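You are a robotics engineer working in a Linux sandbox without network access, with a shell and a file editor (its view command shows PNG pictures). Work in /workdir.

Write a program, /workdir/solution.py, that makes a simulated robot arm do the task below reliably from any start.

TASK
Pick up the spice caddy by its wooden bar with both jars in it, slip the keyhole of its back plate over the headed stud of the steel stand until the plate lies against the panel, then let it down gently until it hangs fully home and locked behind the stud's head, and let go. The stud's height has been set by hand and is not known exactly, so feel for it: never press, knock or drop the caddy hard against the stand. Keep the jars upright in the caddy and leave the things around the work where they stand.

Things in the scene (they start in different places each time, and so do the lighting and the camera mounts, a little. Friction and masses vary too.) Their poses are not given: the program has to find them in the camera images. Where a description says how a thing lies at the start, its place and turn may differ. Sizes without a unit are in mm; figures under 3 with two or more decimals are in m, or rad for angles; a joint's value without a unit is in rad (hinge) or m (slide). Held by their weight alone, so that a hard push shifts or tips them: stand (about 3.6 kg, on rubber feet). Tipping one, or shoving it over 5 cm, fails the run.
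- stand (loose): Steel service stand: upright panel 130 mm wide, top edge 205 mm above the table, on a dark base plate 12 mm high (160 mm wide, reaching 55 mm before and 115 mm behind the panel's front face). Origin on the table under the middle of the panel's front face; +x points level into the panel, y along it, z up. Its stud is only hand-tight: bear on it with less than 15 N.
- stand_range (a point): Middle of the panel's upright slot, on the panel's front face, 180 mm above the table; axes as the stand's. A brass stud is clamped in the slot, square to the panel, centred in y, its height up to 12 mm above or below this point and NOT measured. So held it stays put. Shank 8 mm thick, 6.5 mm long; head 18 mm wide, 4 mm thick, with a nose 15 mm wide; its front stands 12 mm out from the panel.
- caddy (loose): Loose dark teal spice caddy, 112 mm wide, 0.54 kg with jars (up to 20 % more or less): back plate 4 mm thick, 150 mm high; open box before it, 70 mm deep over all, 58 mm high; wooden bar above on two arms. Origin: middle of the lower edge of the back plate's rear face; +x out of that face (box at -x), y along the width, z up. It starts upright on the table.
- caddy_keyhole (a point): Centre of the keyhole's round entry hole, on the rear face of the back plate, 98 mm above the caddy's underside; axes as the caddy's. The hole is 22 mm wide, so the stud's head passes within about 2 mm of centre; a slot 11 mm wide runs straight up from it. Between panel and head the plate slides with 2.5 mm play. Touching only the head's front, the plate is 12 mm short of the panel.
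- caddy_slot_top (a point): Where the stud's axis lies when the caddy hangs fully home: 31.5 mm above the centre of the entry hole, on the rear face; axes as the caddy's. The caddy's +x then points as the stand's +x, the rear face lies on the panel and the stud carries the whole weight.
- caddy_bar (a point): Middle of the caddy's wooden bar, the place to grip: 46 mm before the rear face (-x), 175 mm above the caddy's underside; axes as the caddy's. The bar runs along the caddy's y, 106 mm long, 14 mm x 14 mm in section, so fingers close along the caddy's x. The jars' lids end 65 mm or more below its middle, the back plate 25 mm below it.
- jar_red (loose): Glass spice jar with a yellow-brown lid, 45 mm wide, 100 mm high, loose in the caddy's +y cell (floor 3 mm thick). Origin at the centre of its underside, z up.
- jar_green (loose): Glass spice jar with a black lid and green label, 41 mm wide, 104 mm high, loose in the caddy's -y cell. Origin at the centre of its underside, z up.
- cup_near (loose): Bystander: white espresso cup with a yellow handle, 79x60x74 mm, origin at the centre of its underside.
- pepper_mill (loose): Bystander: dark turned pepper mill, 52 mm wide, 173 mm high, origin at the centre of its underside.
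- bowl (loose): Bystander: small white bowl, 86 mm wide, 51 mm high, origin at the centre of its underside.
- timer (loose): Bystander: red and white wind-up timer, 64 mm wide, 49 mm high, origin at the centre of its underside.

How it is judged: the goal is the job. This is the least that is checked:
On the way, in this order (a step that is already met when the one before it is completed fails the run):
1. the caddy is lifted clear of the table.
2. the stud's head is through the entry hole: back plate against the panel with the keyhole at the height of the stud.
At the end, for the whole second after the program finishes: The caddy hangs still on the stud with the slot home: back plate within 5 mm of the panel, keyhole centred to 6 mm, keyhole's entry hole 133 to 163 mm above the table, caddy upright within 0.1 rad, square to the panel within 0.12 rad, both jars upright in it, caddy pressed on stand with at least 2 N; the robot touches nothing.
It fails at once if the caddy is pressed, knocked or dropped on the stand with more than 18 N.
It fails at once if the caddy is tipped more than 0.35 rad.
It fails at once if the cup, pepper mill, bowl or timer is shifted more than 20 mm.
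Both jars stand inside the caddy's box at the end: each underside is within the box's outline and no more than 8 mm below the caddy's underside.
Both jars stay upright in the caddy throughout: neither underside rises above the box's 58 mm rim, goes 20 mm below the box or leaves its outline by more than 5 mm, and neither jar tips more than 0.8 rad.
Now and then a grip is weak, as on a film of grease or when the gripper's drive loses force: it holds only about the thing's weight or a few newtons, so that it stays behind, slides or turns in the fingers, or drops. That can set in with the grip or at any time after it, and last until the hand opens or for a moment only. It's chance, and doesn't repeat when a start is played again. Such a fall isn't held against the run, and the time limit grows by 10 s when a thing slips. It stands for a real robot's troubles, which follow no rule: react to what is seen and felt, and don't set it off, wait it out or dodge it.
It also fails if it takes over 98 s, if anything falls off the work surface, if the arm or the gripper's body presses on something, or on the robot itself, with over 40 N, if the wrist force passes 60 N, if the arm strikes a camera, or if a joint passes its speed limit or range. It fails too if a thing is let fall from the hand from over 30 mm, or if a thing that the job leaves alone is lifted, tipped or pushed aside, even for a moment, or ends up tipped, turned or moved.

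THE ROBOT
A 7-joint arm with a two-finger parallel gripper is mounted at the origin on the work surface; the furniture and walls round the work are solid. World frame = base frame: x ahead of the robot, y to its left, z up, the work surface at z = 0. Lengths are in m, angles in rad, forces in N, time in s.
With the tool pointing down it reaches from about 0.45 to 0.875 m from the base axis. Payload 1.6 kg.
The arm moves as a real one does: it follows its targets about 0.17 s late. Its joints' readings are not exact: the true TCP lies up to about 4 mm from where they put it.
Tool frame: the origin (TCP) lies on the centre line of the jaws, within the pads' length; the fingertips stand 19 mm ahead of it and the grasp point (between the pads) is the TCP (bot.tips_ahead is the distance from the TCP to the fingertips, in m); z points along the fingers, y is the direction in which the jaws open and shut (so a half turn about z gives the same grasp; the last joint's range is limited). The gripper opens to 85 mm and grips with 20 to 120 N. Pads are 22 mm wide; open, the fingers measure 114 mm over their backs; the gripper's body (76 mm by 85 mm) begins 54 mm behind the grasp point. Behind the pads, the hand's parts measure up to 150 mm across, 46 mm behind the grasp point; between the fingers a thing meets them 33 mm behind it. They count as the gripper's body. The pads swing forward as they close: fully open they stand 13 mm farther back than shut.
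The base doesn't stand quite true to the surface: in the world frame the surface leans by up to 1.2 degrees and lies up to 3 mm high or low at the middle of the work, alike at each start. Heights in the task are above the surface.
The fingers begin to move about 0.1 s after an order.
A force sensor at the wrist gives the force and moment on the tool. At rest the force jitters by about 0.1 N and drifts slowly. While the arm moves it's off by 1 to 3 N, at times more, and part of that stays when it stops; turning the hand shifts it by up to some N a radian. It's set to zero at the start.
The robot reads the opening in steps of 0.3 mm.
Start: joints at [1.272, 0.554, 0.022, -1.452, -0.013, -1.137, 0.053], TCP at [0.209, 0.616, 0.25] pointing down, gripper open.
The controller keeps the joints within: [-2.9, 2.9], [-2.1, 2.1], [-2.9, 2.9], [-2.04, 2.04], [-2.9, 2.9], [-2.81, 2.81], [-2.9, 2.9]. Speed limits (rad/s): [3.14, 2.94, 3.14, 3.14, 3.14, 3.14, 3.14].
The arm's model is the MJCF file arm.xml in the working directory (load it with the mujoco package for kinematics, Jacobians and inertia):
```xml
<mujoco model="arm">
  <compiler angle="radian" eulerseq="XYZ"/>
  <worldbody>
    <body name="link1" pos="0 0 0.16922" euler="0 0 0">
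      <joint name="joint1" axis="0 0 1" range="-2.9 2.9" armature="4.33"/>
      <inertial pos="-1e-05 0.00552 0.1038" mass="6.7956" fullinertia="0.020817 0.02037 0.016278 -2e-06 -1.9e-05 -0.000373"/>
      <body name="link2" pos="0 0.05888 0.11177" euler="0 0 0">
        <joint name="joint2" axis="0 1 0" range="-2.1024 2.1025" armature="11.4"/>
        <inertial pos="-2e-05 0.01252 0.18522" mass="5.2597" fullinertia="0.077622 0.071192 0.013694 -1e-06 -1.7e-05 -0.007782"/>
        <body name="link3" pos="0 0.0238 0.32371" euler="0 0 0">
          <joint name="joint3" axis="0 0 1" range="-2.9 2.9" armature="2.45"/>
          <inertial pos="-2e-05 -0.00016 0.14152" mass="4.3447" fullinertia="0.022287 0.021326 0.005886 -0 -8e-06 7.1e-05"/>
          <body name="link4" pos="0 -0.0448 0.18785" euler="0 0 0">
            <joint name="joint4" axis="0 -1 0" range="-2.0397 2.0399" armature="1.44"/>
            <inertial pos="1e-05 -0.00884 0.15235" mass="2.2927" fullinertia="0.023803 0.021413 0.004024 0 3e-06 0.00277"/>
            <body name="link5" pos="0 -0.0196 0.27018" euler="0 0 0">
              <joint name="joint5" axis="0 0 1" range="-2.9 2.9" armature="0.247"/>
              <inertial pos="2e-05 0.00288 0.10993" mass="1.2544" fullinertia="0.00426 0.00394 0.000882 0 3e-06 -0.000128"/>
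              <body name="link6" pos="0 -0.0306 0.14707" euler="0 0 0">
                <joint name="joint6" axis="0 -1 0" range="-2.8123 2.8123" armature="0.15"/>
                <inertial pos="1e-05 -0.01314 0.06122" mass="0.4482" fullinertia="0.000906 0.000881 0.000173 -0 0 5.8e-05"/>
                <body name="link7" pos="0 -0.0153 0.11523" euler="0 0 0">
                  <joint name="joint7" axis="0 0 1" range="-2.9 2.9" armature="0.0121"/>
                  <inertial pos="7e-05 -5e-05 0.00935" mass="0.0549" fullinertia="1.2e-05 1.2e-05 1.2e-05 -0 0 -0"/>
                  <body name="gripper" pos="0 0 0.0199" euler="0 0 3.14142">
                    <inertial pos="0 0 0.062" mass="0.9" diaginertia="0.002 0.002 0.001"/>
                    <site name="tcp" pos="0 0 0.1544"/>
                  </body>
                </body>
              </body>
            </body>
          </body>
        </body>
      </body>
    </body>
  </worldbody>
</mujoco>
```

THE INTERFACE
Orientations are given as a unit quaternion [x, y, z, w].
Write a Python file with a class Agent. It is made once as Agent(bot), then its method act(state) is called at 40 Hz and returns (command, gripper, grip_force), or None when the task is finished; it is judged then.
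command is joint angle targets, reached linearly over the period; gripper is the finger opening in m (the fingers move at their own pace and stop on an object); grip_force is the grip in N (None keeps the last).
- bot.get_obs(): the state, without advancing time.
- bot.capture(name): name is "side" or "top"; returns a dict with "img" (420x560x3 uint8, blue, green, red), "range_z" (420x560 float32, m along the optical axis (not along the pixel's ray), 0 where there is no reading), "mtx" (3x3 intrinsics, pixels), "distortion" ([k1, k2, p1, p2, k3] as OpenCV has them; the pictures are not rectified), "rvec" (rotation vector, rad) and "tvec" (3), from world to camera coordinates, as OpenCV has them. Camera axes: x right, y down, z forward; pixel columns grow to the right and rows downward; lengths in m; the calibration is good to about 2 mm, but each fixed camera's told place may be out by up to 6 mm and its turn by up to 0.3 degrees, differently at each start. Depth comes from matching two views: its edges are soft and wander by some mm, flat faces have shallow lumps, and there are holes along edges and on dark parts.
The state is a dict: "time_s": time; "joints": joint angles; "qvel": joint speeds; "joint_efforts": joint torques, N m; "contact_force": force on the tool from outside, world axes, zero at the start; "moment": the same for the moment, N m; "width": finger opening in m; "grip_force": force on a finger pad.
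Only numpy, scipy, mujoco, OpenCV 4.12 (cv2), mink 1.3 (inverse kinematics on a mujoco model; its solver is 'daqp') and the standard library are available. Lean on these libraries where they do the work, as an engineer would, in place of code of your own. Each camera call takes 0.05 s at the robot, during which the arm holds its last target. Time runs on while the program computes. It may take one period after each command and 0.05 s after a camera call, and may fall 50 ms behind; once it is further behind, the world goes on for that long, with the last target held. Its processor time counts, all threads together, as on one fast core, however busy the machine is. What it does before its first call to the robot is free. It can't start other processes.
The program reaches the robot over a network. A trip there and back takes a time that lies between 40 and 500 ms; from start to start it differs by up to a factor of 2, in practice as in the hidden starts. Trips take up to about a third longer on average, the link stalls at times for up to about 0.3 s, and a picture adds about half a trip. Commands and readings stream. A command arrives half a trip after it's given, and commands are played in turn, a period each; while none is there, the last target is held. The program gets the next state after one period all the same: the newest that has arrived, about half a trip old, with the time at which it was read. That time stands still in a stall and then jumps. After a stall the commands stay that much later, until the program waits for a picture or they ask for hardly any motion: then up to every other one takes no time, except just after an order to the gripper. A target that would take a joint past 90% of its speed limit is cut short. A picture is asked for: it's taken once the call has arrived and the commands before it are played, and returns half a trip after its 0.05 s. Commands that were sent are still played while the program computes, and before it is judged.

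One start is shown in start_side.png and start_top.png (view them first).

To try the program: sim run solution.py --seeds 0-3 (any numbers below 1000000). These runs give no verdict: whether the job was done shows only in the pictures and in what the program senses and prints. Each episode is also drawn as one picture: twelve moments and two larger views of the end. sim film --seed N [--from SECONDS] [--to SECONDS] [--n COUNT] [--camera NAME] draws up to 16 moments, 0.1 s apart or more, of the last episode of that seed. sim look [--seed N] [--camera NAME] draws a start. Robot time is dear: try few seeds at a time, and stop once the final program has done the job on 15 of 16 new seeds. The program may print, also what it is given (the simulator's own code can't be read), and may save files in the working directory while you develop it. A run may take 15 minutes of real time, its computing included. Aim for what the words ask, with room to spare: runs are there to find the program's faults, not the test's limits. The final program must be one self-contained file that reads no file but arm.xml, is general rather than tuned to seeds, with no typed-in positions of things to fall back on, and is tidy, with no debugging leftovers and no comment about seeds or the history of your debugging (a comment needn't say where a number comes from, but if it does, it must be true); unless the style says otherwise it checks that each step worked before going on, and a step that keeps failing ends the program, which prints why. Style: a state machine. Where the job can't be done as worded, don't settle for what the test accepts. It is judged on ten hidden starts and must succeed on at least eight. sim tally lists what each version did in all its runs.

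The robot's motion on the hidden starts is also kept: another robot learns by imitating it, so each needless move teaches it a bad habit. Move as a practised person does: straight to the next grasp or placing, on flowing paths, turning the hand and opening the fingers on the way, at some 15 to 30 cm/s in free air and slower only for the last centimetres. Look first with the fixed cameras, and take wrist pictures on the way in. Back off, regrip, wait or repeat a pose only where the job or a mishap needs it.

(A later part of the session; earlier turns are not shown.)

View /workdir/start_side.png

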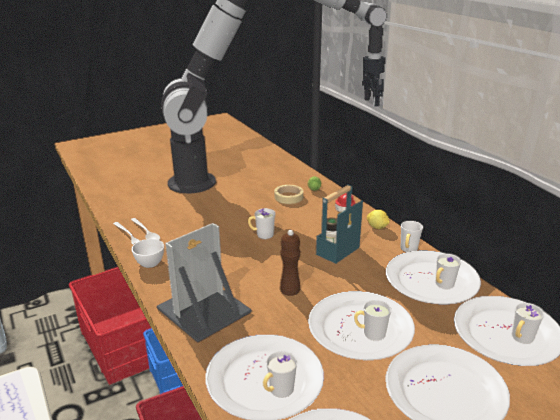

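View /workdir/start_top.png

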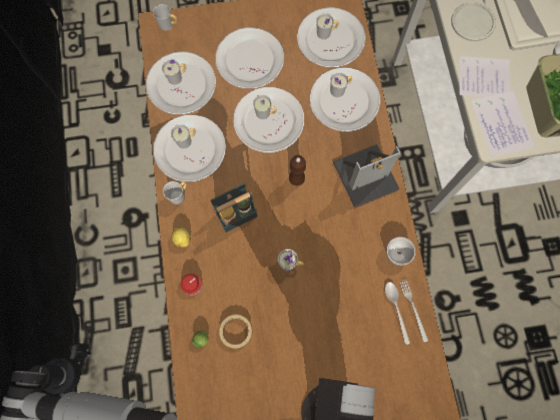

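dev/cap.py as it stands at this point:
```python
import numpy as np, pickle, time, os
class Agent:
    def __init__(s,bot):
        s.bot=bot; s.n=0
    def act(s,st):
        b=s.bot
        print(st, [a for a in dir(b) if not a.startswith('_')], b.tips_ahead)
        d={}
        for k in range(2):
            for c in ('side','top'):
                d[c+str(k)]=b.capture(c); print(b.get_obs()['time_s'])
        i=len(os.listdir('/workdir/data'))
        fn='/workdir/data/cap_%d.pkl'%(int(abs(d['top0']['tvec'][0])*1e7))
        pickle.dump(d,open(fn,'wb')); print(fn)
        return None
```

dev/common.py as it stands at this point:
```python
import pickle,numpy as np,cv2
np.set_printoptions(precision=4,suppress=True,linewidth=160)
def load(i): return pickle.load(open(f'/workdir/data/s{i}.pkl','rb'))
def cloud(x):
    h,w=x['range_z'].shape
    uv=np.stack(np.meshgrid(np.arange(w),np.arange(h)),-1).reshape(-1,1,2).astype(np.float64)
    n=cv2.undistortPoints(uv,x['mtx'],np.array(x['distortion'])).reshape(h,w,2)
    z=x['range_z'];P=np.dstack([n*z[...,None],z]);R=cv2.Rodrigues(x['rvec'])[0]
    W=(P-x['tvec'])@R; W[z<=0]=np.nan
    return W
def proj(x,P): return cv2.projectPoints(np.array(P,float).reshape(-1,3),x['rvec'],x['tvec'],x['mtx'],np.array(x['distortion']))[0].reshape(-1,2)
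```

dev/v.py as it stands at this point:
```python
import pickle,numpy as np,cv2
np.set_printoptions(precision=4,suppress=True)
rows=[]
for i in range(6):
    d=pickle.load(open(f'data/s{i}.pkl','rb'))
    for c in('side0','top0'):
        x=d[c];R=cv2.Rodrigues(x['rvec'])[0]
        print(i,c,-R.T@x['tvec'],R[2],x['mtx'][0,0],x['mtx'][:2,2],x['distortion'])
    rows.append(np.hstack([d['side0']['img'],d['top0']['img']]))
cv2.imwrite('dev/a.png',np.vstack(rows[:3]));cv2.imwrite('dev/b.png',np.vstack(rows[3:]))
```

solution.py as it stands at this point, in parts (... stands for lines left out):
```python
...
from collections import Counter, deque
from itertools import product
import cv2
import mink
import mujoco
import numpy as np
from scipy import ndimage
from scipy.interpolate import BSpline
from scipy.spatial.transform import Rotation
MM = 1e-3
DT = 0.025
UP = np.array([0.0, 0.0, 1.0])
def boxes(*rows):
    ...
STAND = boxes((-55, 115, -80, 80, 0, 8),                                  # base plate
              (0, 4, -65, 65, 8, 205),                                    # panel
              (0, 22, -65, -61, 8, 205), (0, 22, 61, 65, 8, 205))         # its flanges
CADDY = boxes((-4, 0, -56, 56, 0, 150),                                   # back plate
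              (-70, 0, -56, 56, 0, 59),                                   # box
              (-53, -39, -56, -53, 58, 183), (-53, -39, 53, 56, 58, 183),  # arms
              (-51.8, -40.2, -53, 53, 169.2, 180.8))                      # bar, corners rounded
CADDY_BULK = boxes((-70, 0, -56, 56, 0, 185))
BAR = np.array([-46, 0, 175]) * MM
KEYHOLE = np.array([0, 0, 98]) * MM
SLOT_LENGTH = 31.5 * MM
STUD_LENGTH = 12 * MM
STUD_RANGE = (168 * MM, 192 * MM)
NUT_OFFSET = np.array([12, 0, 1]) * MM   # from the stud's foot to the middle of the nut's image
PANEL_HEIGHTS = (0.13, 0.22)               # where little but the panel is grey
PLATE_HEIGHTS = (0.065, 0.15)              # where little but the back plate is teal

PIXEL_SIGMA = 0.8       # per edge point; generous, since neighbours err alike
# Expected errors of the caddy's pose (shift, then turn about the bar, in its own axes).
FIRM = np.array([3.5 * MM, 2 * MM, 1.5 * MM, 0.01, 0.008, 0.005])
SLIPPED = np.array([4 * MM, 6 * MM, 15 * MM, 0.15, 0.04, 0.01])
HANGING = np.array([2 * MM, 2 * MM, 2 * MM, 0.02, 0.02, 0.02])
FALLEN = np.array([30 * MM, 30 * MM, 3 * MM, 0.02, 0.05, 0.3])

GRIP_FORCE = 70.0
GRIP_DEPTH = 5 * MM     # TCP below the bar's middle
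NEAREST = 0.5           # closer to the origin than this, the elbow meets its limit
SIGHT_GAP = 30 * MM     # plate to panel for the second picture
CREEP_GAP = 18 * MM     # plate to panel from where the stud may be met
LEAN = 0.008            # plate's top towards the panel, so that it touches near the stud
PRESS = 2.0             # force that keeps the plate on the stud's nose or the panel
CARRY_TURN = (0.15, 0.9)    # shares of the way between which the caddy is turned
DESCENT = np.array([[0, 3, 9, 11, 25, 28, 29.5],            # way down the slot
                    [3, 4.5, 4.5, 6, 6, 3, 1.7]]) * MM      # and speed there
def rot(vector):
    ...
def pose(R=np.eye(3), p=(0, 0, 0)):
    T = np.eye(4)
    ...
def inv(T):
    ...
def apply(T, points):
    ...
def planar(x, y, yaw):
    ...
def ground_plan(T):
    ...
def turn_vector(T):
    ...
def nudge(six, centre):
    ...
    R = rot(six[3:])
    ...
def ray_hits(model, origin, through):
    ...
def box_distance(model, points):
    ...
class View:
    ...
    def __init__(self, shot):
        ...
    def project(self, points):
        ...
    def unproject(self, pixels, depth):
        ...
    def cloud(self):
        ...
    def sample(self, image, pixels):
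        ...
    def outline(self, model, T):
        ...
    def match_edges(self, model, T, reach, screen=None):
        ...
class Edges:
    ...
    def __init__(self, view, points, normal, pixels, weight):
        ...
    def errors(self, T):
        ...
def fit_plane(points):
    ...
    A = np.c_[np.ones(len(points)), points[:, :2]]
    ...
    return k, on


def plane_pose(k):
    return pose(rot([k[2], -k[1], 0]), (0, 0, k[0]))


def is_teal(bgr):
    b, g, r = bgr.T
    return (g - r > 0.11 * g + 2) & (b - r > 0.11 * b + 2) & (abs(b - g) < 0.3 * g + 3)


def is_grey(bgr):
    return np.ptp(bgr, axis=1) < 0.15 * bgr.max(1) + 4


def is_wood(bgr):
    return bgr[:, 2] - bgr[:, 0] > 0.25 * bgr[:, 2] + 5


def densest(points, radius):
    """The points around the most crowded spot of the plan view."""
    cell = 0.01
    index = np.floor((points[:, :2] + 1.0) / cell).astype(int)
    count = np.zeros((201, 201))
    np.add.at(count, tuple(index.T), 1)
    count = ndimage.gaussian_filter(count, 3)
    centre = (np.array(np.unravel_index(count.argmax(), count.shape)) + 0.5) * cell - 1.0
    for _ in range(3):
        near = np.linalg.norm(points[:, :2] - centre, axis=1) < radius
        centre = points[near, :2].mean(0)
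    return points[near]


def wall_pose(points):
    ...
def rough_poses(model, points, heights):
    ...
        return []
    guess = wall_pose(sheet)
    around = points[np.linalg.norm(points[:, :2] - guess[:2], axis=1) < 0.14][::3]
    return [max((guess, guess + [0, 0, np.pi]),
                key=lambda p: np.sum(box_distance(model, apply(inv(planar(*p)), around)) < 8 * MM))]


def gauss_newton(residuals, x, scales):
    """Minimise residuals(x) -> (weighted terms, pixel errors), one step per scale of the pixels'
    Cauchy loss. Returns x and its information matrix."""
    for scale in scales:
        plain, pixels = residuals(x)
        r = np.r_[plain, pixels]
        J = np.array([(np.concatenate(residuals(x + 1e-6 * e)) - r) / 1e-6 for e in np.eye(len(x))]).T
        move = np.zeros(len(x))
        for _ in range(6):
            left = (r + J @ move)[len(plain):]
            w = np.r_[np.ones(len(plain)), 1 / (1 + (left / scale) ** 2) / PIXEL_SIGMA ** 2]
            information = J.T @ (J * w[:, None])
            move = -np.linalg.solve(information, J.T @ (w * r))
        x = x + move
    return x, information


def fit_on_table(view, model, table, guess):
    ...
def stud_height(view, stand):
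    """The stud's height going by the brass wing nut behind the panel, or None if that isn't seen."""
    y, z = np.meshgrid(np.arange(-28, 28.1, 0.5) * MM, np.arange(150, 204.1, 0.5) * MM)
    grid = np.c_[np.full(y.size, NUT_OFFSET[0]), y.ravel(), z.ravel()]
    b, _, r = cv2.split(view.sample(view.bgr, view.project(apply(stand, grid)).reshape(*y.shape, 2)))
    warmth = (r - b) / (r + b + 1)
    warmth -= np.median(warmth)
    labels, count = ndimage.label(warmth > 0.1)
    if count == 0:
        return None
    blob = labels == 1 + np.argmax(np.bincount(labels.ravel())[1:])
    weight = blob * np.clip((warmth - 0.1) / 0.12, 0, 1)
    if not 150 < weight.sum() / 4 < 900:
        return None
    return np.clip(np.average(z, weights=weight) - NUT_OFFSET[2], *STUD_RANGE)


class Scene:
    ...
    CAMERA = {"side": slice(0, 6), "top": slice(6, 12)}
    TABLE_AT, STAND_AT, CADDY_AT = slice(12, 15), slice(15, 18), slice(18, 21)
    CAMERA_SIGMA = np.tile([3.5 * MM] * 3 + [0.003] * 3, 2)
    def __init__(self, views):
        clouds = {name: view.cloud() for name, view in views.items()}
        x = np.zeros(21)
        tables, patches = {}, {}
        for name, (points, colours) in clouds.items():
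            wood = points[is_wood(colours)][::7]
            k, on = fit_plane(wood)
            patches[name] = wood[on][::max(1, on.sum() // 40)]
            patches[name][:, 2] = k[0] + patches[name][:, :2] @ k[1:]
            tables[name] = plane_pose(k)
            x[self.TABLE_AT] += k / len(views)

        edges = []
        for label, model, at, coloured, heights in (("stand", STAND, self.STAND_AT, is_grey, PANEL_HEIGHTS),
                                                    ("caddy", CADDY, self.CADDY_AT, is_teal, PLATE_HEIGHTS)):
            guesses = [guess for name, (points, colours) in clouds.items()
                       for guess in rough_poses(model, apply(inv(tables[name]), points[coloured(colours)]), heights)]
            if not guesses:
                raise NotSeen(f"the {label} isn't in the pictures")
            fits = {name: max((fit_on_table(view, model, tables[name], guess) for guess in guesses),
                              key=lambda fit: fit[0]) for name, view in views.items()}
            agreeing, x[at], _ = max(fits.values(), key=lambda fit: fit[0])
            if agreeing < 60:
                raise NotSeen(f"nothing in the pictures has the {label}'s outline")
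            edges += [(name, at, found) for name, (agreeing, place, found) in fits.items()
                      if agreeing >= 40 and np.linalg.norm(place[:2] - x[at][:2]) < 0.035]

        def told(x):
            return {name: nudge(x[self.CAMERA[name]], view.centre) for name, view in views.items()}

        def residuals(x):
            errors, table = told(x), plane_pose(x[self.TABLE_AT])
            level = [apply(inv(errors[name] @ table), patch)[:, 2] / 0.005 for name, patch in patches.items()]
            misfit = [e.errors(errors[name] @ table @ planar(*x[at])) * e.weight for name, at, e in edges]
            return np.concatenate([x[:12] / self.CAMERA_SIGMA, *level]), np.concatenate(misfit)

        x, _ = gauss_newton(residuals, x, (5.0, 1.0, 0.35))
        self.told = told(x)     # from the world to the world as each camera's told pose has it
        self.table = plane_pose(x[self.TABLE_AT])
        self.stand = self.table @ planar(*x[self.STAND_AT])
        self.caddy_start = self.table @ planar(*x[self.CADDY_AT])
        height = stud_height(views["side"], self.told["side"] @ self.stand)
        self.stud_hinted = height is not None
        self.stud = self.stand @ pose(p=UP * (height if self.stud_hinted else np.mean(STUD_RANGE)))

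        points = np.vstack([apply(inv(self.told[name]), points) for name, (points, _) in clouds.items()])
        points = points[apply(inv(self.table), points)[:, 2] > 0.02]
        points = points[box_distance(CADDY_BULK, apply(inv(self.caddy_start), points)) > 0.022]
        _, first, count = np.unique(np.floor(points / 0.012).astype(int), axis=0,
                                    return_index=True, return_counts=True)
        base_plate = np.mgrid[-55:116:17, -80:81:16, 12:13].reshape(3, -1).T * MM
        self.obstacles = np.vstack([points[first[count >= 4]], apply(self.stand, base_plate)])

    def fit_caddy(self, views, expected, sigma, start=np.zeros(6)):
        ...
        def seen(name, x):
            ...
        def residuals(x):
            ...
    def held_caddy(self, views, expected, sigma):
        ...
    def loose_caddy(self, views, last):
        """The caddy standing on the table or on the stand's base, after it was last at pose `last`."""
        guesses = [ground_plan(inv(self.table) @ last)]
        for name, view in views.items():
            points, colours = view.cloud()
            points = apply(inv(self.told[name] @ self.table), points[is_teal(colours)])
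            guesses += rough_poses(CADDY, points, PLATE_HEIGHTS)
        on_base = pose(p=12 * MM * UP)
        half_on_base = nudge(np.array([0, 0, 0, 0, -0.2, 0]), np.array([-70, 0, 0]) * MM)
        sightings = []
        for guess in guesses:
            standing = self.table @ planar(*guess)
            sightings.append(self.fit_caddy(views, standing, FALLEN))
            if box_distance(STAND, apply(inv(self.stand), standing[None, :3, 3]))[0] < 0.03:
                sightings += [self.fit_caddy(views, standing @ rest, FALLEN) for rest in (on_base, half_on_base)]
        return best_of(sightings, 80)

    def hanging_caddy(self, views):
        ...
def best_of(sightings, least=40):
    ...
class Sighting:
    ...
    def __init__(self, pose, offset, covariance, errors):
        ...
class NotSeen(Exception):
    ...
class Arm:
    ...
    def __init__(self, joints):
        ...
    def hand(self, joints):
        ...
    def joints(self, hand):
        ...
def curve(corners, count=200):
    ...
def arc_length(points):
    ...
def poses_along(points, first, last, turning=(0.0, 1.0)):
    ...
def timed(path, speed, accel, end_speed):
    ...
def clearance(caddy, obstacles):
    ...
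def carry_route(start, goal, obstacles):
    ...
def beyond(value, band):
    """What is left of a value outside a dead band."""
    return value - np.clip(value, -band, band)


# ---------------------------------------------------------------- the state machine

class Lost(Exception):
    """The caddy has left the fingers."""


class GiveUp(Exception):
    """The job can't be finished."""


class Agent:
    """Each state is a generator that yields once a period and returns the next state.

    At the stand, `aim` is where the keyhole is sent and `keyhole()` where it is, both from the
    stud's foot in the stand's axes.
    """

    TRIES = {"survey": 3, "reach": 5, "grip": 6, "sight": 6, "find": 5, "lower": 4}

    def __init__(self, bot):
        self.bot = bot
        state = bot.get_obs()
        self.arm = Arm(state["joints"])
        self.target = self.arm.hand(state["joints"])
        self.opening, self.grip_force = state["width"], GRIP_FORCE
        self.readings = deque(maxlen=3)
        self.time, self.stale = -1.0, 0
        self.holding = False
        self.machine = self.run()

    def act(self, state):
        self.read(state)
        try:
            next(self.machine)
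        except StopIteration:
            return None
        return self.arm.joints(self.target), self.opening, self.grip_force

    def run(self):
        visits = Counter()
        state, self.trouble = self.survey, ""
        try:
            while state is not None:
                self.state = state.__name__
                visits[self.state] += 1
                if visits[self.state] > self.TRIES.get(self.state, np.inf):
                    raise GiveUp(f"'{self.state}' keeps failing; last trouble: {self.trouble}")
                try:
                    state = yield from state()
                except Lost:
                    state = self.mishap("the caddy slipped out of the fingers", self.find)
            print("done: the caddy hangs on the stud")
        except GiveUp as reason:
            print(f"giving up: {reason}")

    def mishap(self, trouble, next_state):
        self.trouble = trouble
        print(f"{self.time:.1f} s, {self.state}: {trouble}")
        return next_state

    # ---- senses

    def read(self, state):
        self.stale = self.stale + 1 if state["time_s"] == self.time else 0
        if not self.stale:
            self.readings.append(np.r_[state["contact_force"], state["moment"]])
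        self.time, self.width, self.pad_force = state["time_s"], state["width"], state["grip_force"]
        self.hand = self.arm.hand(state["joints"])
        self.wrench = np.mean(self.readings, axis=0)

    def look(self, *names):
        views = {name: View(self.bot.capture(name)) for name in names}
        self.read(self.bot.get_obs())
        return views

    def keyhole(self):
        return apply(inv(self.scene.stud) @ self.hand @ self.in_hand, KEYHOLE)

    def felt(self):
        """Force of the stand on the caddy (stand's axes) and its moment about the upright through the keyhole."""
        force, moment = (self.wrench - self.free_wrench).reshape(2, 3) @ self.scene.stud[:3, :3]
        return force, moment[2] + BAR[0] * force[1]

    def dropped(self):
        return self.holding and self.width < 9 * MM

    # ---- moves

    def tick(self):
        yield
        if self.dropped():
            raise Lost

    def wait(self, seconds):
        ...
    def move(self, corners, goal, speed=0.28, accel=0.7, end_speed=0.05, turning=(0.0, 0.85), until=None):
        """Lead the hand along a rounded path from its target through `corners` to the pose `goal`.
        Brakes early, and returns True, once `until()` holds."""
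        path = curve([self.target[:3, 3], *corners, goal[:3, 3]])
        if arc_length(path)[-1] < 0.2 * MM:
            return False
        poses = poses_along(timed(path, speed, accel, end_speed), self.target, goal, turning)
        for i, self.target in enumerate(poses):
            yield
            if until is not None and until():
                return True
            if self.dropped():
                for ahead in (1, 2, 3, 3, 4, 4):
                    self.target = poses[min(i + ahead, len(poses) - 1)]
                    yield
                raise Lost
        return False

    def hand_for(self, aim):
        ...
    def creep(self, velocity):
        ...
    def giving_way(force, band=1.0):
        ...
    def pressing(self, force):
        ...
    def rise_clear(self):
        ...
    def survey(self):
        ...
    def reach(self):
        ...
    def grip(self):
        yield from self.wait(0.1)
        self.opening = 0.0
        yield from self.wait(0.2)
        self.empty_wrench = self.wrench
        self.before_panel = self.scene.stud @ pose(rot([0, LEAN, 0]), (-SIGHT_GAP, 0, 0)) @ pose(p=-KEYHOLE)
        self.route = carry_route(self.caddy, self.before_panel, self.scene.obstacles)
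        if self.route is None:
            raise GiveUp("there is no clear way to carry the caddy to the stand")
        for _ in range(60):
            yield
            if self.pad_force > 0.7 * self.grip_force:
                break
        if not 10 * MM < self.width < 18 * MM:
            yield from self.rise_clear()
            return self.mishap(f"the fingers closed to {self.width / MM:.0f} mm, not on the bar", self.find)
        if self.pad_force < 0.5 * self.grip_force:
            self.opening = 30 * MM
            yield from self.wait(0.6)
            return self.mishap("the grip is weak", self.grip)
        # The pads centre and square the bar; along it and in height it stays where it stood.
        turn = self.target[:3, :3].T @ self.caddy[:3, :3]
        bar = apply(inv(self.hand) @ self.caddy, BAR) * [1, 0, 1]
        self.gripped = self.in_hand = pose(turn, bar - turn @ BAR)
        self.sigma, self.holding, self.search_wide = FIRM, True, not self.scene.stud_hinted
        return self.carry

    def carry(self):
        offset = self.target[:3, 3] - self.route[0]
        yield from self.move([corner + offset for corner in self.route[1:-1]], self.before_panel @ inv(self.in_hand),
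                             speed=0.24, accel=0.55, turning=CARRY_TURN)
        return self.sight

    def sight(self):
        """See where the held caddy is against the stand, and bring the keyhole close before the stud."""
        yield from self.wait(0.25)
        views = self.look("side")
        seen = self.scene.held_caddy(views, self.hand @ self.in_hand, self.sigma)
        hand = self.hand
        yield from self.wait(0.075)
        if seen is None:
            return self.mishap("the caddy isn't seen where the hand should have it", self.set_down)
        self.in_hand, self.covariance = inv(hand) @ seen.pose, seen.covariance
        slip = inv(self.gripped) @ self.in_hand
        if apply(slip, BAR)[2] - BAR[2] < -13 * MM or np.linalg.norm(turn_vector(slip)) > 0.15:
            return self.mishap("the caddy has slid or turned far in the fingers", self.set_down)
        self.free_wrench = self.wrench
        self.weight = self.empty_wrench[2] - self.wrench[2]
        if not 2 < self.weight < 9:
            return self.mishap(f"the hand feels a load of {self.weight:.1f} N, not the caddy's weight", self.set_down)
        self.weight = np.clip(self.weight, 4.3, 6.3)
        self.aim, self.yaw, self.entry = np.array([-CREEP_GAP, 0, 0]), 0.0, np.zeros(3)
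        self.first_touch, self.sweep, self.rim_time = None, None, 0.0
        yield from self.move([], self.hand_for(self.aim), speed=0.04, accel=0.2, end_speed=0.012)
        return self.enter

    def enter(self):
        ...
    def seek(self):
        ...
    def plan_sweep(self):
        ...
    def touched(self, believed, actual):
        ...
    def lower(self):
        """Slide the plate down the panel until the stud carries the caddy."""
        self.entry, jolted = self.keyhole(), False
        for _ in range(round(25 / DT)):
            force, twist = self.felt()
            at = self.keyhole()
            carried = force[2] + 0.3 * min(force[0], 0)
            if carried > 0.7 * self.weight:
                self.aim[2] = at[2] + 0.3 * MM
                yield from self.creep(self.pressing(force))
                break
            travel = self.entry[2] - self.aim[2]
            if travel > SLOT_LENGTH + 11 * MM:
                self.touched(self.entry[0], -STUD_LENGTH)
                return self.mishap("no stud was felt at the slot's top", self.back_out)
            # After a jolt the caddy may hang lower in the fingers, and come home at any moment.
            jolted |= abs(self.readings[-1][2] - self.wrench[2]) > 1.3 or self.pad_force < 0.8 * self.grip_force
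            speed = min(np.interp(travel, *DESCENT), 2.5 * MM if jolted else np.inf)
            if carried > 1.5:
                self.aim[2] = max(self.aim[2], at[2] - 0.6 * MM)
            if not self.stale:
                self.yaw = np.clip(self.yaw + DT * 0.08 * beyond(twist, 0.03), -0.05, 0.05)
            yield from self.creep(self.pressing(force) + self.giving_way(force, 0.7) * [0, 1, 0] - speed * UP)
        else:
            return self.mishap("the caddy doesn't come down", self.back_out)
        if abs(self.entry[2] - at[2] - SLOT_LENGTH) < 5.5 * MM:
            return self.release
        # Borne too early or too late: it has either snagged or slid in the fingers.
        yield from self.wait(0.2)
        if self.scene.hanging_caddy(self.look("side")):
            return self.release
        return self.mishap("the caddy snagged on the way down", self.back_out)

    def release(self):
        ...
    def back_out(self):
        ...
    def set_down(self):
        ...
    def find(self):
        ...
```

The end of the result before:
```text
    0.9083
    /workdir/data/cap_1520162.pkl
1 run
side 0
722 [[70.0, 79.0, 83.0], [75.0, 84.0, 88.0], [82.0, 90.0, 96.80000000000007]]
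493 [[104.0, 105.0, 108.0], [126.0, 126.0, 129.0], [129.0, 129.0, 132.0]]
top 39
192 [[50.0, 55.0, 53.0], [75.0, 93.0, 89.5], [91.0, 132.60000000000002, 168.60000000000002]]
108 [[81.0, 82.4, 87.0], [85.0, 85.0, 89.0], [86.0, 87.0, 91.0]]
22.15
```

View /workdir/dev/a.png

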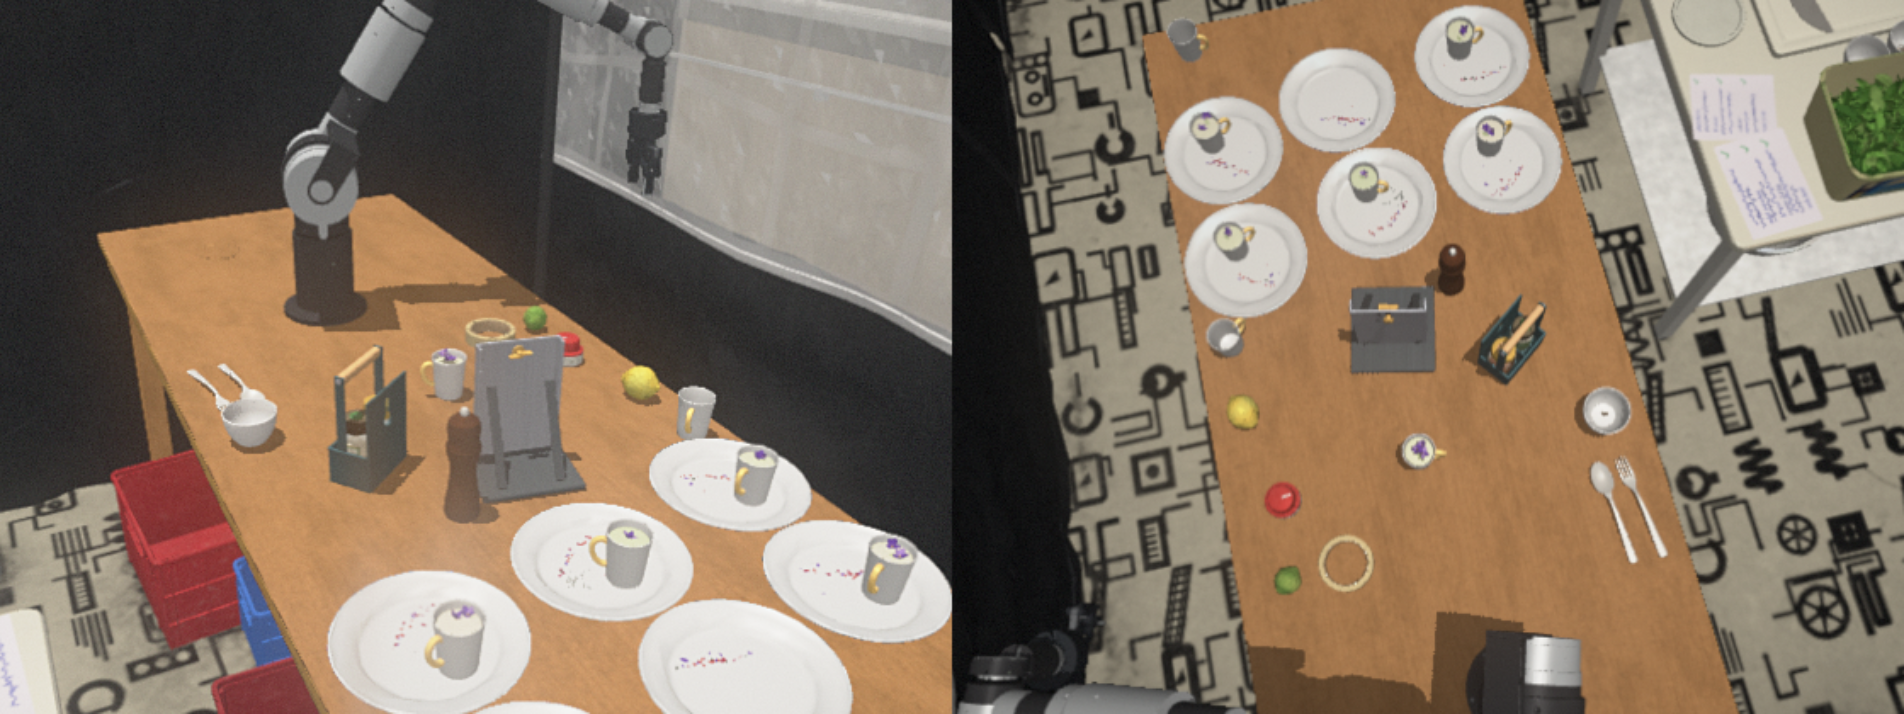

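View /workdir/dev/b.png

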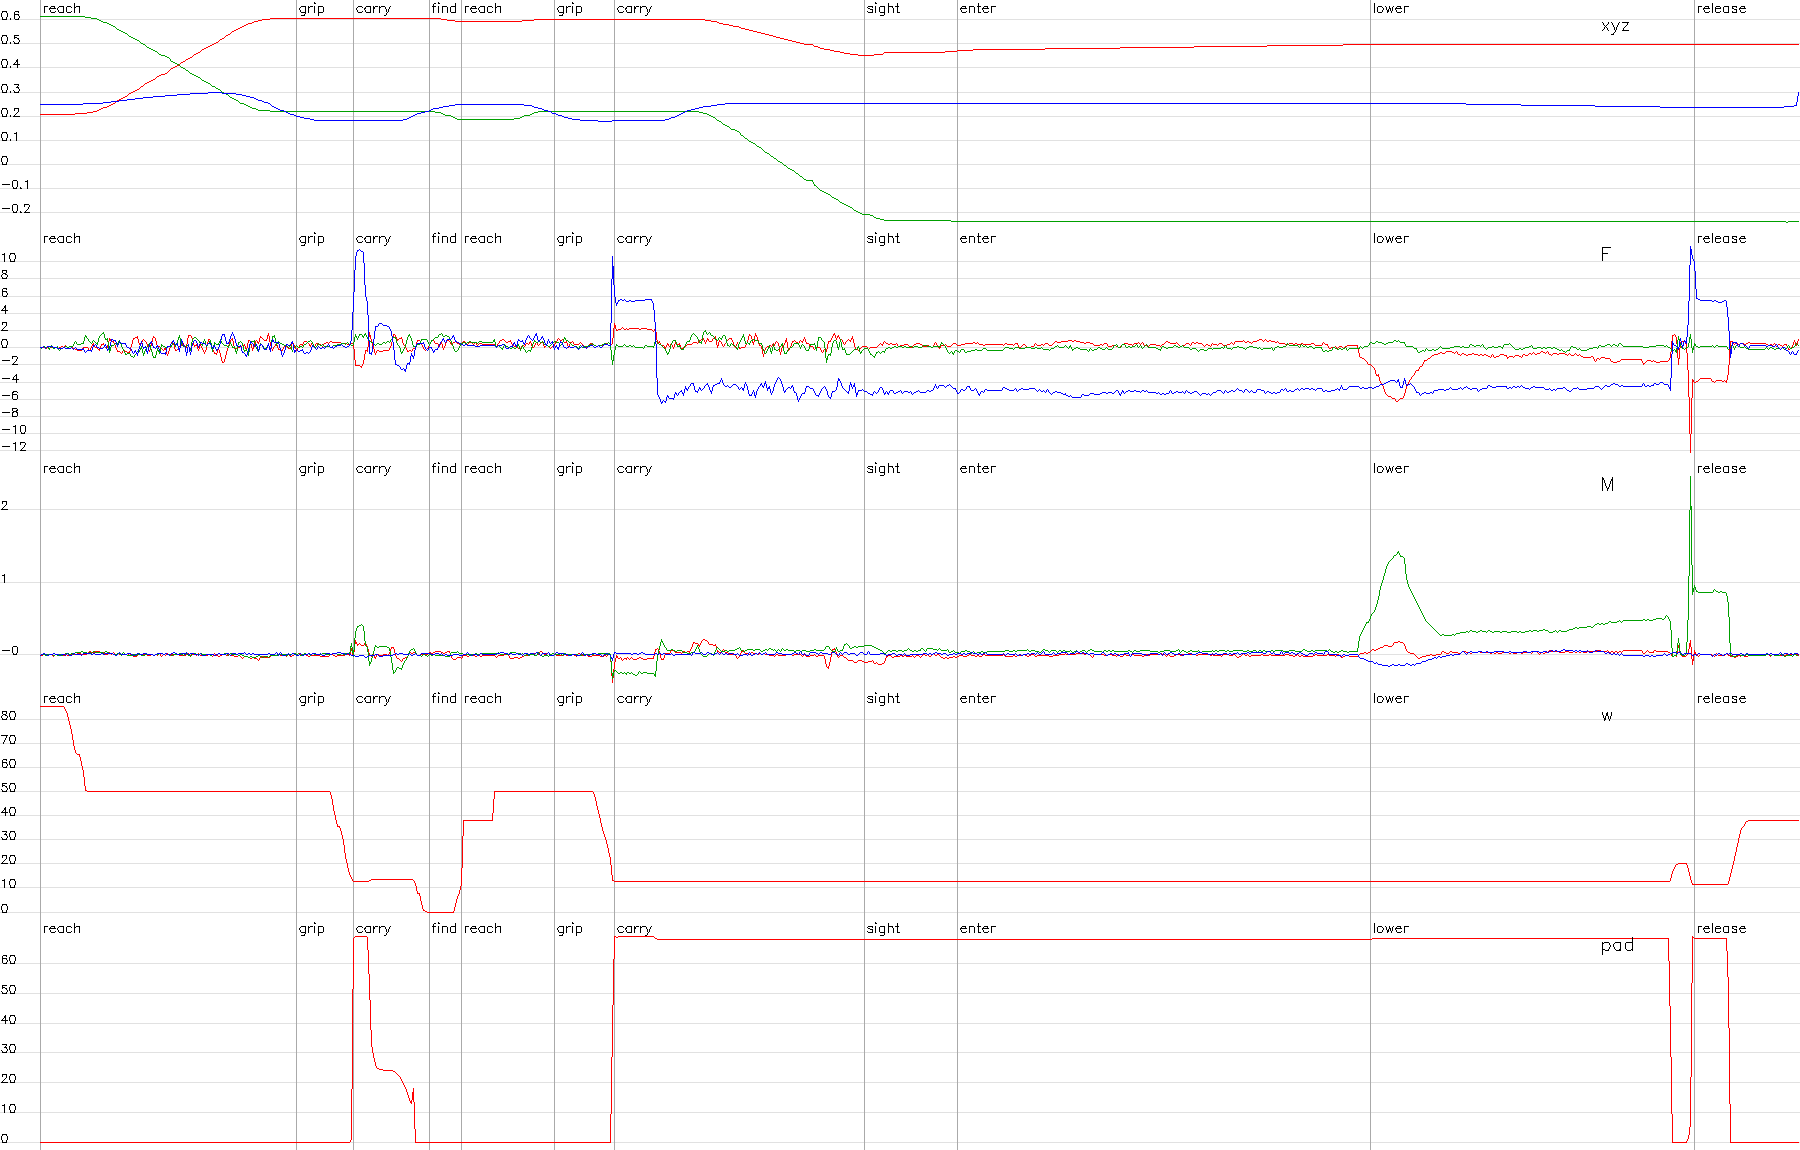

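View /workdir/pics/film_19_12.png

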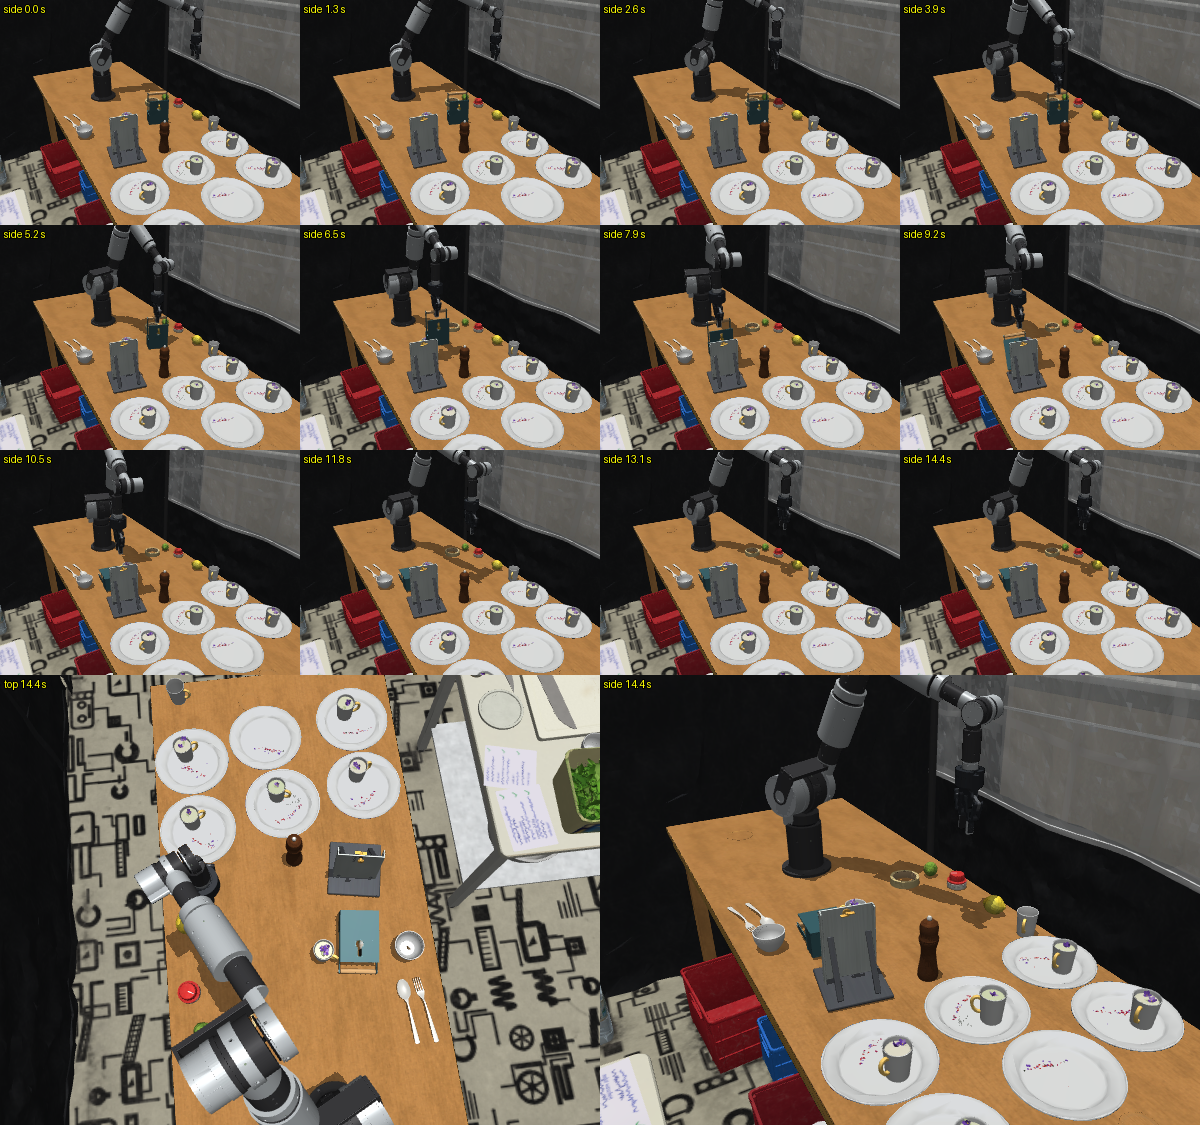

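```bash
cd /workdir; python - <<'E'
s=open('solution.py').read()
def rep(a,b):
    global s
    assert s.count(a)==1,(s.count(a),a); s=s.replace(a,b)
a=s.index("def is_teal");b=s.index("def is_wood");s=s[:a]+s[b:]
a=s.index("def densest");b=s.index("def gauss_newton")
s=s[:a]+'''class Template:
    """Plan views of a model's upper part, by heading and height, to find it roughly in a point cloud."""

    CELL, RADIUS = 0.01, 11
    FLOORS = np.array([0.11, 0.135, 0.16, 0.19, 0.22])
    YAWS = np.linspace(-np.pi, np.pi, 60, endpoint=False)
    X, Y = np.arange(0, 1.1, CELL), np.arange(-0.8, 0.8, CELL)

    def __init__(self, model):
        plan = np.mgrid[-self.RADIUS:self.RADIUS + 1, -self.RADIUS:self.RADIUS + 1].reshape(2, -1).T * self.CELL
        heights = (self.FLOORS[1:] + self.FLOORS[:-1]) / 2
        self.views = []
        for yaw in self.YAWS:
            local = plan @ rot(yaw * UP)[:2, :2]
            gap = np.stack([box_distance(model, np.c_[local, np.full(len(local), z)]) for z in heights], axis=1)
            # Points on the model count for it, points close beside or above it against.
            score = 1.3 * np.exp(-0.5 * (gap / 0.008) ** 2) - 0.3 * (gap.min(1, keepdims=True) < 0.035)
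            self.views.append(score.reshape(2 * self.RADIUS + 1, -1, len(heights)).astype(np.float32))

    def find(self, points, count=3):
        """The best few distinct (x, y, yaw) for points given in the table's frame."""
        filled = np.minimum(np.histogramdd(points, (self.X, self.Y, self.FLOORS))[0] / 3, 1).astype(np.float32)
        if not filled.any():
            return []
        cells = np.argwhere(filled.any(2))
        low, high = cells.min(0), cells.max(0) + 1
        margin = self.RADIUS + 5
        filled = np.pad(filled[low[0]:high[0], low[1]:high[1]], ((margin, margin), (margin, margin), (0, 0)))
        score = np.array([cv2.matchTemplate(filled, view, cv2.TM_CCORR) for view in self.views])
        found = []
        for _ in range(count):
            k, i, j = np.unravel_index(score.argmax(), score.shape)
            place = (np.array([i, j]) + low - 4.5) * self.CELL + [self.X[0], self.Y[0]]
            found.append(np.r_[place, self.YAWS[k]])
            score[np.arange(k - 4, k + 5) % len(self.YAWS), max(i - 3, 0):i + 4, max(j - 3, 0):j + 4] = -np.inf
        return found


STAND_TEMPLATE, CADDY_TEMPLATE = Template(STAND), Template(CADDY)


'''+s[b:]
a=s.index("PANEL_HEIGHTS =");b=s.index("\nPIXEL_SIGMA =");s=s[:a]+s[b:]
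a=s.index("        edges = []\n        for label");b=s.index("            if not guesses:")
s=s[:a]+'''        edges = []
        rest = np.vstack([apply(inv(tables[name]), points) for name, (points, _) in clouds.items()])
        rest = rest[rest[:, 2] > 0.1]
        for label, model, template, at in (("stand", STAND, STAND_TEMPLATE, self.STAND_AT),
                                           ("caddy", CADDY, CADDY_TEMPLATE, self.CADDY_AT)):
            guesses = template.find(rest)
'''+s[b:]
rep('''                      if agreeing >= 40 and np.linalg.norm(place[:2] - x[at][:2]) < 0.035]
''','''                      if agreeing >= 40 and np.abs(planar(*place) - planar(*x[at])).max() < 0.06]
            rest = rest[box_distance(model, apply(inv(planar(*x[at])), rest)) > 0.025]
''')
a=s.index("        guesses = [ground_plan(inv");b=s.index("        on_base = ")
s=s[:a]+'''        points = np.vstack([apply(inv(self.told[name]), view.cloud()[0]) for name, view in views.items()])
        points = points[points[:, 2] > 0.08]
        points = points[box_distance(STAND, apply(inv(self.stand), points)) > 0.012]
        guesses = [ground_plan(inv(self.table) @ last)] + CADDY_TEMPLATE.find(apply(inv(self.table), points))
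'''+s[b:]
rep('''    labels, count = ndimage.label(warmth > 0.1)
    if count == 0:
        return None
''','''    brass = np.percentile(warmth, 96)
    if brass < 0.06:
        return None
    labels, _ = ndimage.label(warmth > 0.25 * brass)
''')
rep("np.clip((warmth - 0.1) / 0.12, 0, 1)","np.clip((warmth / brass - 0.25) / 0.3, 0, 1)")
# weak grip
rep("GRIP_FORCE = 70.0\n","GRIP_FORCE, FULL_GRIP_FORCE = 70.0, 120.0\n")
rep('''    # ---- moves
''','''    def weak(self):
        return self.pad_force < 0.65 * GRIP_FORCE

    # ---- moves
''')
rep('''        self.read(state)
        try:
''','''        self.read(state)
        if self.holding and self.weak():
            self.grip_force = FULL_GRIP_FORCE
        try:
''')
rep("        self.opening = 0.0\n","        self.opening, self.grip_force = 0.0, GRIP_FORCE\n")
rep("            if self.pad_force > 0.7 * self.grip_force:\n","            if not self.weak():\n")
rep('''        if self.pad_force < 0.5 * self.grip_force:
            self.opening = 30 * MM
            yield from self.wait(0.6)
            return self.mishap("the grip is weak", self.grip)
''','''        if self.weak():
            return self.mishap("the grip is weak", self.loosen)
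''')
rep("or self.pad_force < 0.8 * self.grip_force","or self.weak()")
a=s.index("    def carry(self)");b=s.index("    def sight(self)")
s=s[:a]+'''    def loosen(self):
        """Open the fingers around the standing caddy, to close them anew."""
        self.holding, self.opening = False, 30 * MM
        yield from self.wait(0.6)
        return self.grip

    def carry(self):
        grasp = self.target
        offset = grasp[:3, 3] - self.route[0]
        corners = [corner + offset for corner in self.route[1:-1]]
        if (yield from self.move(corners, self.before_panel @ inv(self.in_hand), speed=0.24, accel=0.55,
                                 turning=CARRY_TURN,
                                 until=lambda: self.weak() and self.target[2, 3] < grasp[2, 3] + 15 * MM)):
            self.holding = False
            yield from self.move([], grasp, speed=0.04, accel=0.3)
            return self.mishap("the grip weakened as the lift began", self.loosen)
        return self.sight

'''+s[b:]
rep('''        self.free_wrench = self.wrench
''','''        if self.weak():
            return self.mishap("the grip has gone weak", self.set_down)
        self.free_wrench = self.wrench
''')
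rep("Brakes early, and returns True, once `until()` holds.","Stops early, and returns True, once `until()` holds.")
open('solution.py','w').write(s)
E
sed -i "s/range(2)/range(1)/; s/print(st.*/pass/; s/; print(b.get_obs.*//" dev/cap.py; sim run dev/cap.py --seeds 14-33 | grep -E "pkl" | awk '{print $1}' > /tmp/caps; i=14; for f in $(cat /tmp/caps); do mv $f data/s$i.pkl; i=$((i+1)); done
cat > dev/t7.py <<'E'
import sys;sys.path.insert(0,'/workdir')
from common import *
from solution import *
import glob,time,os
def starts():
    for i in range(60):
        if os.path.exists(f'data/s{i}.pkl'):
            d=load(i);yield i,{c:d[c+'0'] for c in('side','top')}
    for f in sorted(glob.glob('data/run_*'))[-99:]:
        if f in('data/run_8.pkl','data/run_9.pkl','data/run_10.pkl','data/run_11.pkl','data/run_12.pkl'):continue
        yield f[9:-4],pickle.load(open(f,'rb'))[1][0][1]
ims=[]
for i,raw in starts():
    t=time.process_time();V={c:View(r) for c,r in raw.items()};S=Scene(V);t1=time.process_time();g=S.stud@pose(p=-KEYHOLE-[.03,0,0]);r=carry_route(S.caddy_start,g,S.obstacles);t2=time.process_time()
    ag=[]
    for c in V:
        for m,T in((STAND,S.stand),(CADDY,S.caddy_start)):
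            e=V[c].match_edges(m,S.told[c]@T,1.5);ag.append('%d/%d'%((abs(e.errors(S.told[c]@T))<.5).sum(),len(e.points)))
    l=S.loose_caddy({'side':V['side']},pose(p=(.08,.08,.1))@S.caddy_start)
    print(i,'%.2f %.2f'%(t1-t,t2-t1),ground_plan(S.stand).round(2),ground_plan(S.caddy_start).round(2),S.stud_hinted,'%.1f'%(1e3*(inv(S.stand)@S.stud)[2,3]),*ag,None if r is None else 'rise %.3f'%(r[2][2]-r[-1][2]),'clr %.3f %.3f'%(clearance(S.caddy_start,S.obstacles[S.obstacles[:,2]>.02]),clearance(g,S.obstacles)),'near %.3f'%np.linalg.norm(r[-1]),None if l is None else (1e3*(inv(S.caddy_start)@l.pose)[:3,3]).round(0))
    im=raw['top']['img'].copy();v=V['top']
    for T in poses_along(curve(r,21),S.caddy_start,g,CARRY_TURN)@pose(p=-BAR):
        P=apply(T,np.array([[0,-56,0],[0,56,0],[-70,56,0],[-70,-56,0]])*MM);P[:,2]=.08;cv2.polylines(im,[v.project(P).astype(np.int32)],True,(0,255,0))
    im=im[110:330,150:430].copy();cv2.putText(im,str(i),(5,15),0,.5,(0,0,255),2);ims.append(im)
ims+=[ims[0]*0]*(-len(ims)%7);cv2.imwrite('dev/a.png',np.vstack([np.hstack(ims[k:k+7]) for k in range(0,len(ims),7)]))
E
OMP_NUM_THREADS=1 python dev/t7.py
```

View /workdir/dev/a.png

```text
0 0.84 0.10 [ 0.55  0.15 -0.29] [ 0.62 -0.2   0.23] True 182.1 204/214 273/283 190/190 163/192 rise 0.025 clr 0.055 0.015 near 0.569 [-0. -0. -0.]
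1 0.78 0.04 [ 0.64 -0.19  0.27] [ 0.66  0.24 -0.26] True 178.1 226/237 251/273 231/232 187/192 rise 0.000 clr 0.038 0.017 near 0.655 [ 3. -1.  1.]
2 0.76 0.08 [ 0.56  0.22 -0.25] [ 0.69 -0.13 -0.17] True 184.8 208/243 249/264 195/216 149/153 rise 0.000 clr 0.061 0.022 near 0.604 [ 0. -0. -0.]
3 0.82 0.06 [ 0.63 -0.21  0.05] [ 0.63  0.21 -0.21] True 184.9 224/251 230/260 227/228 173/178 rise 0.000 clr 0.038 0.011 near 0.643 [ 9. -4.  2.]
4 0.76 0.06 [ 0.54  0.18 -0.26] [ 0.52 -0.14 -0.12] True 191.1 245/258 254/263 199/199 162/183 rise 0.025 clr 0.036 0.009 near 0.571 [ 0. -1. -0.]
5 0.81 0.07 [ 0.48 -0.24 -0.13] [ 0.65  0.2  -0.33] True 181.4 257/268 215/283 223/226 182/188 rise 0.025 clr 0.066 0.021 near 0.527 [ 6. -1.  2.]
10 0.77 0.05 [ 0.65  0.08 -0.21] [ 0.61 -0.11  0.65] True 187.1 180/193 273/273 162/163 187/194 rise 0.000 clr 0.107 0.015 near 0.638 [ 0. -1.  0.]
14 0.81 0.03 [ 0.67 -0.14  0.22] [ 0.53  0.09 -0.09] True 184.7 198/253 234/249 222/225 175/198 rise 0.000 clr 0.058 0.009 near 0.662 [ 2. -1.  1.]
15 0.88 0.12 [ 0.5   0.24 -0.28] [ 0.58 -0.22  0.04] True 173.7 208/213 279/286 222/222 185/195 rise 0.050 clr 0.061 0.019 near 0.556 [ 0. -0. -1.]
Traceback (most recent call last):
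  File "/workdir/dev/t7.py", line 20, in <module>
    print(i,'%.2f %.2f'%(t1-t,t2-t1),ground_plan(S.stand).round(2),ground_plan(S.caddy_start).round(2),S.stud_hinted,'%.1f'%(1e3*(inv(S.stand)@S.stud)[2,3]),*ag,None if r is None else 'rise %.3f'%(r[2][2]-r[-1][2]),'clr %.3f %.3f'%(clearance(S.caddy_start,S.obstacles[S.obstacles[:,2]>.02]),clearance(g,S.obstacles)),'near %.3f'%np.linalg.norm(r[-1]),None if l is None else (1e3*(inv(S.caddy_start)@l.pose)[:3,3]).round(0))
                                                                                                                                                                                                                                                                                                                                                        ~^^^^
TypeError: 'NoneType' object is not subscriptable
```

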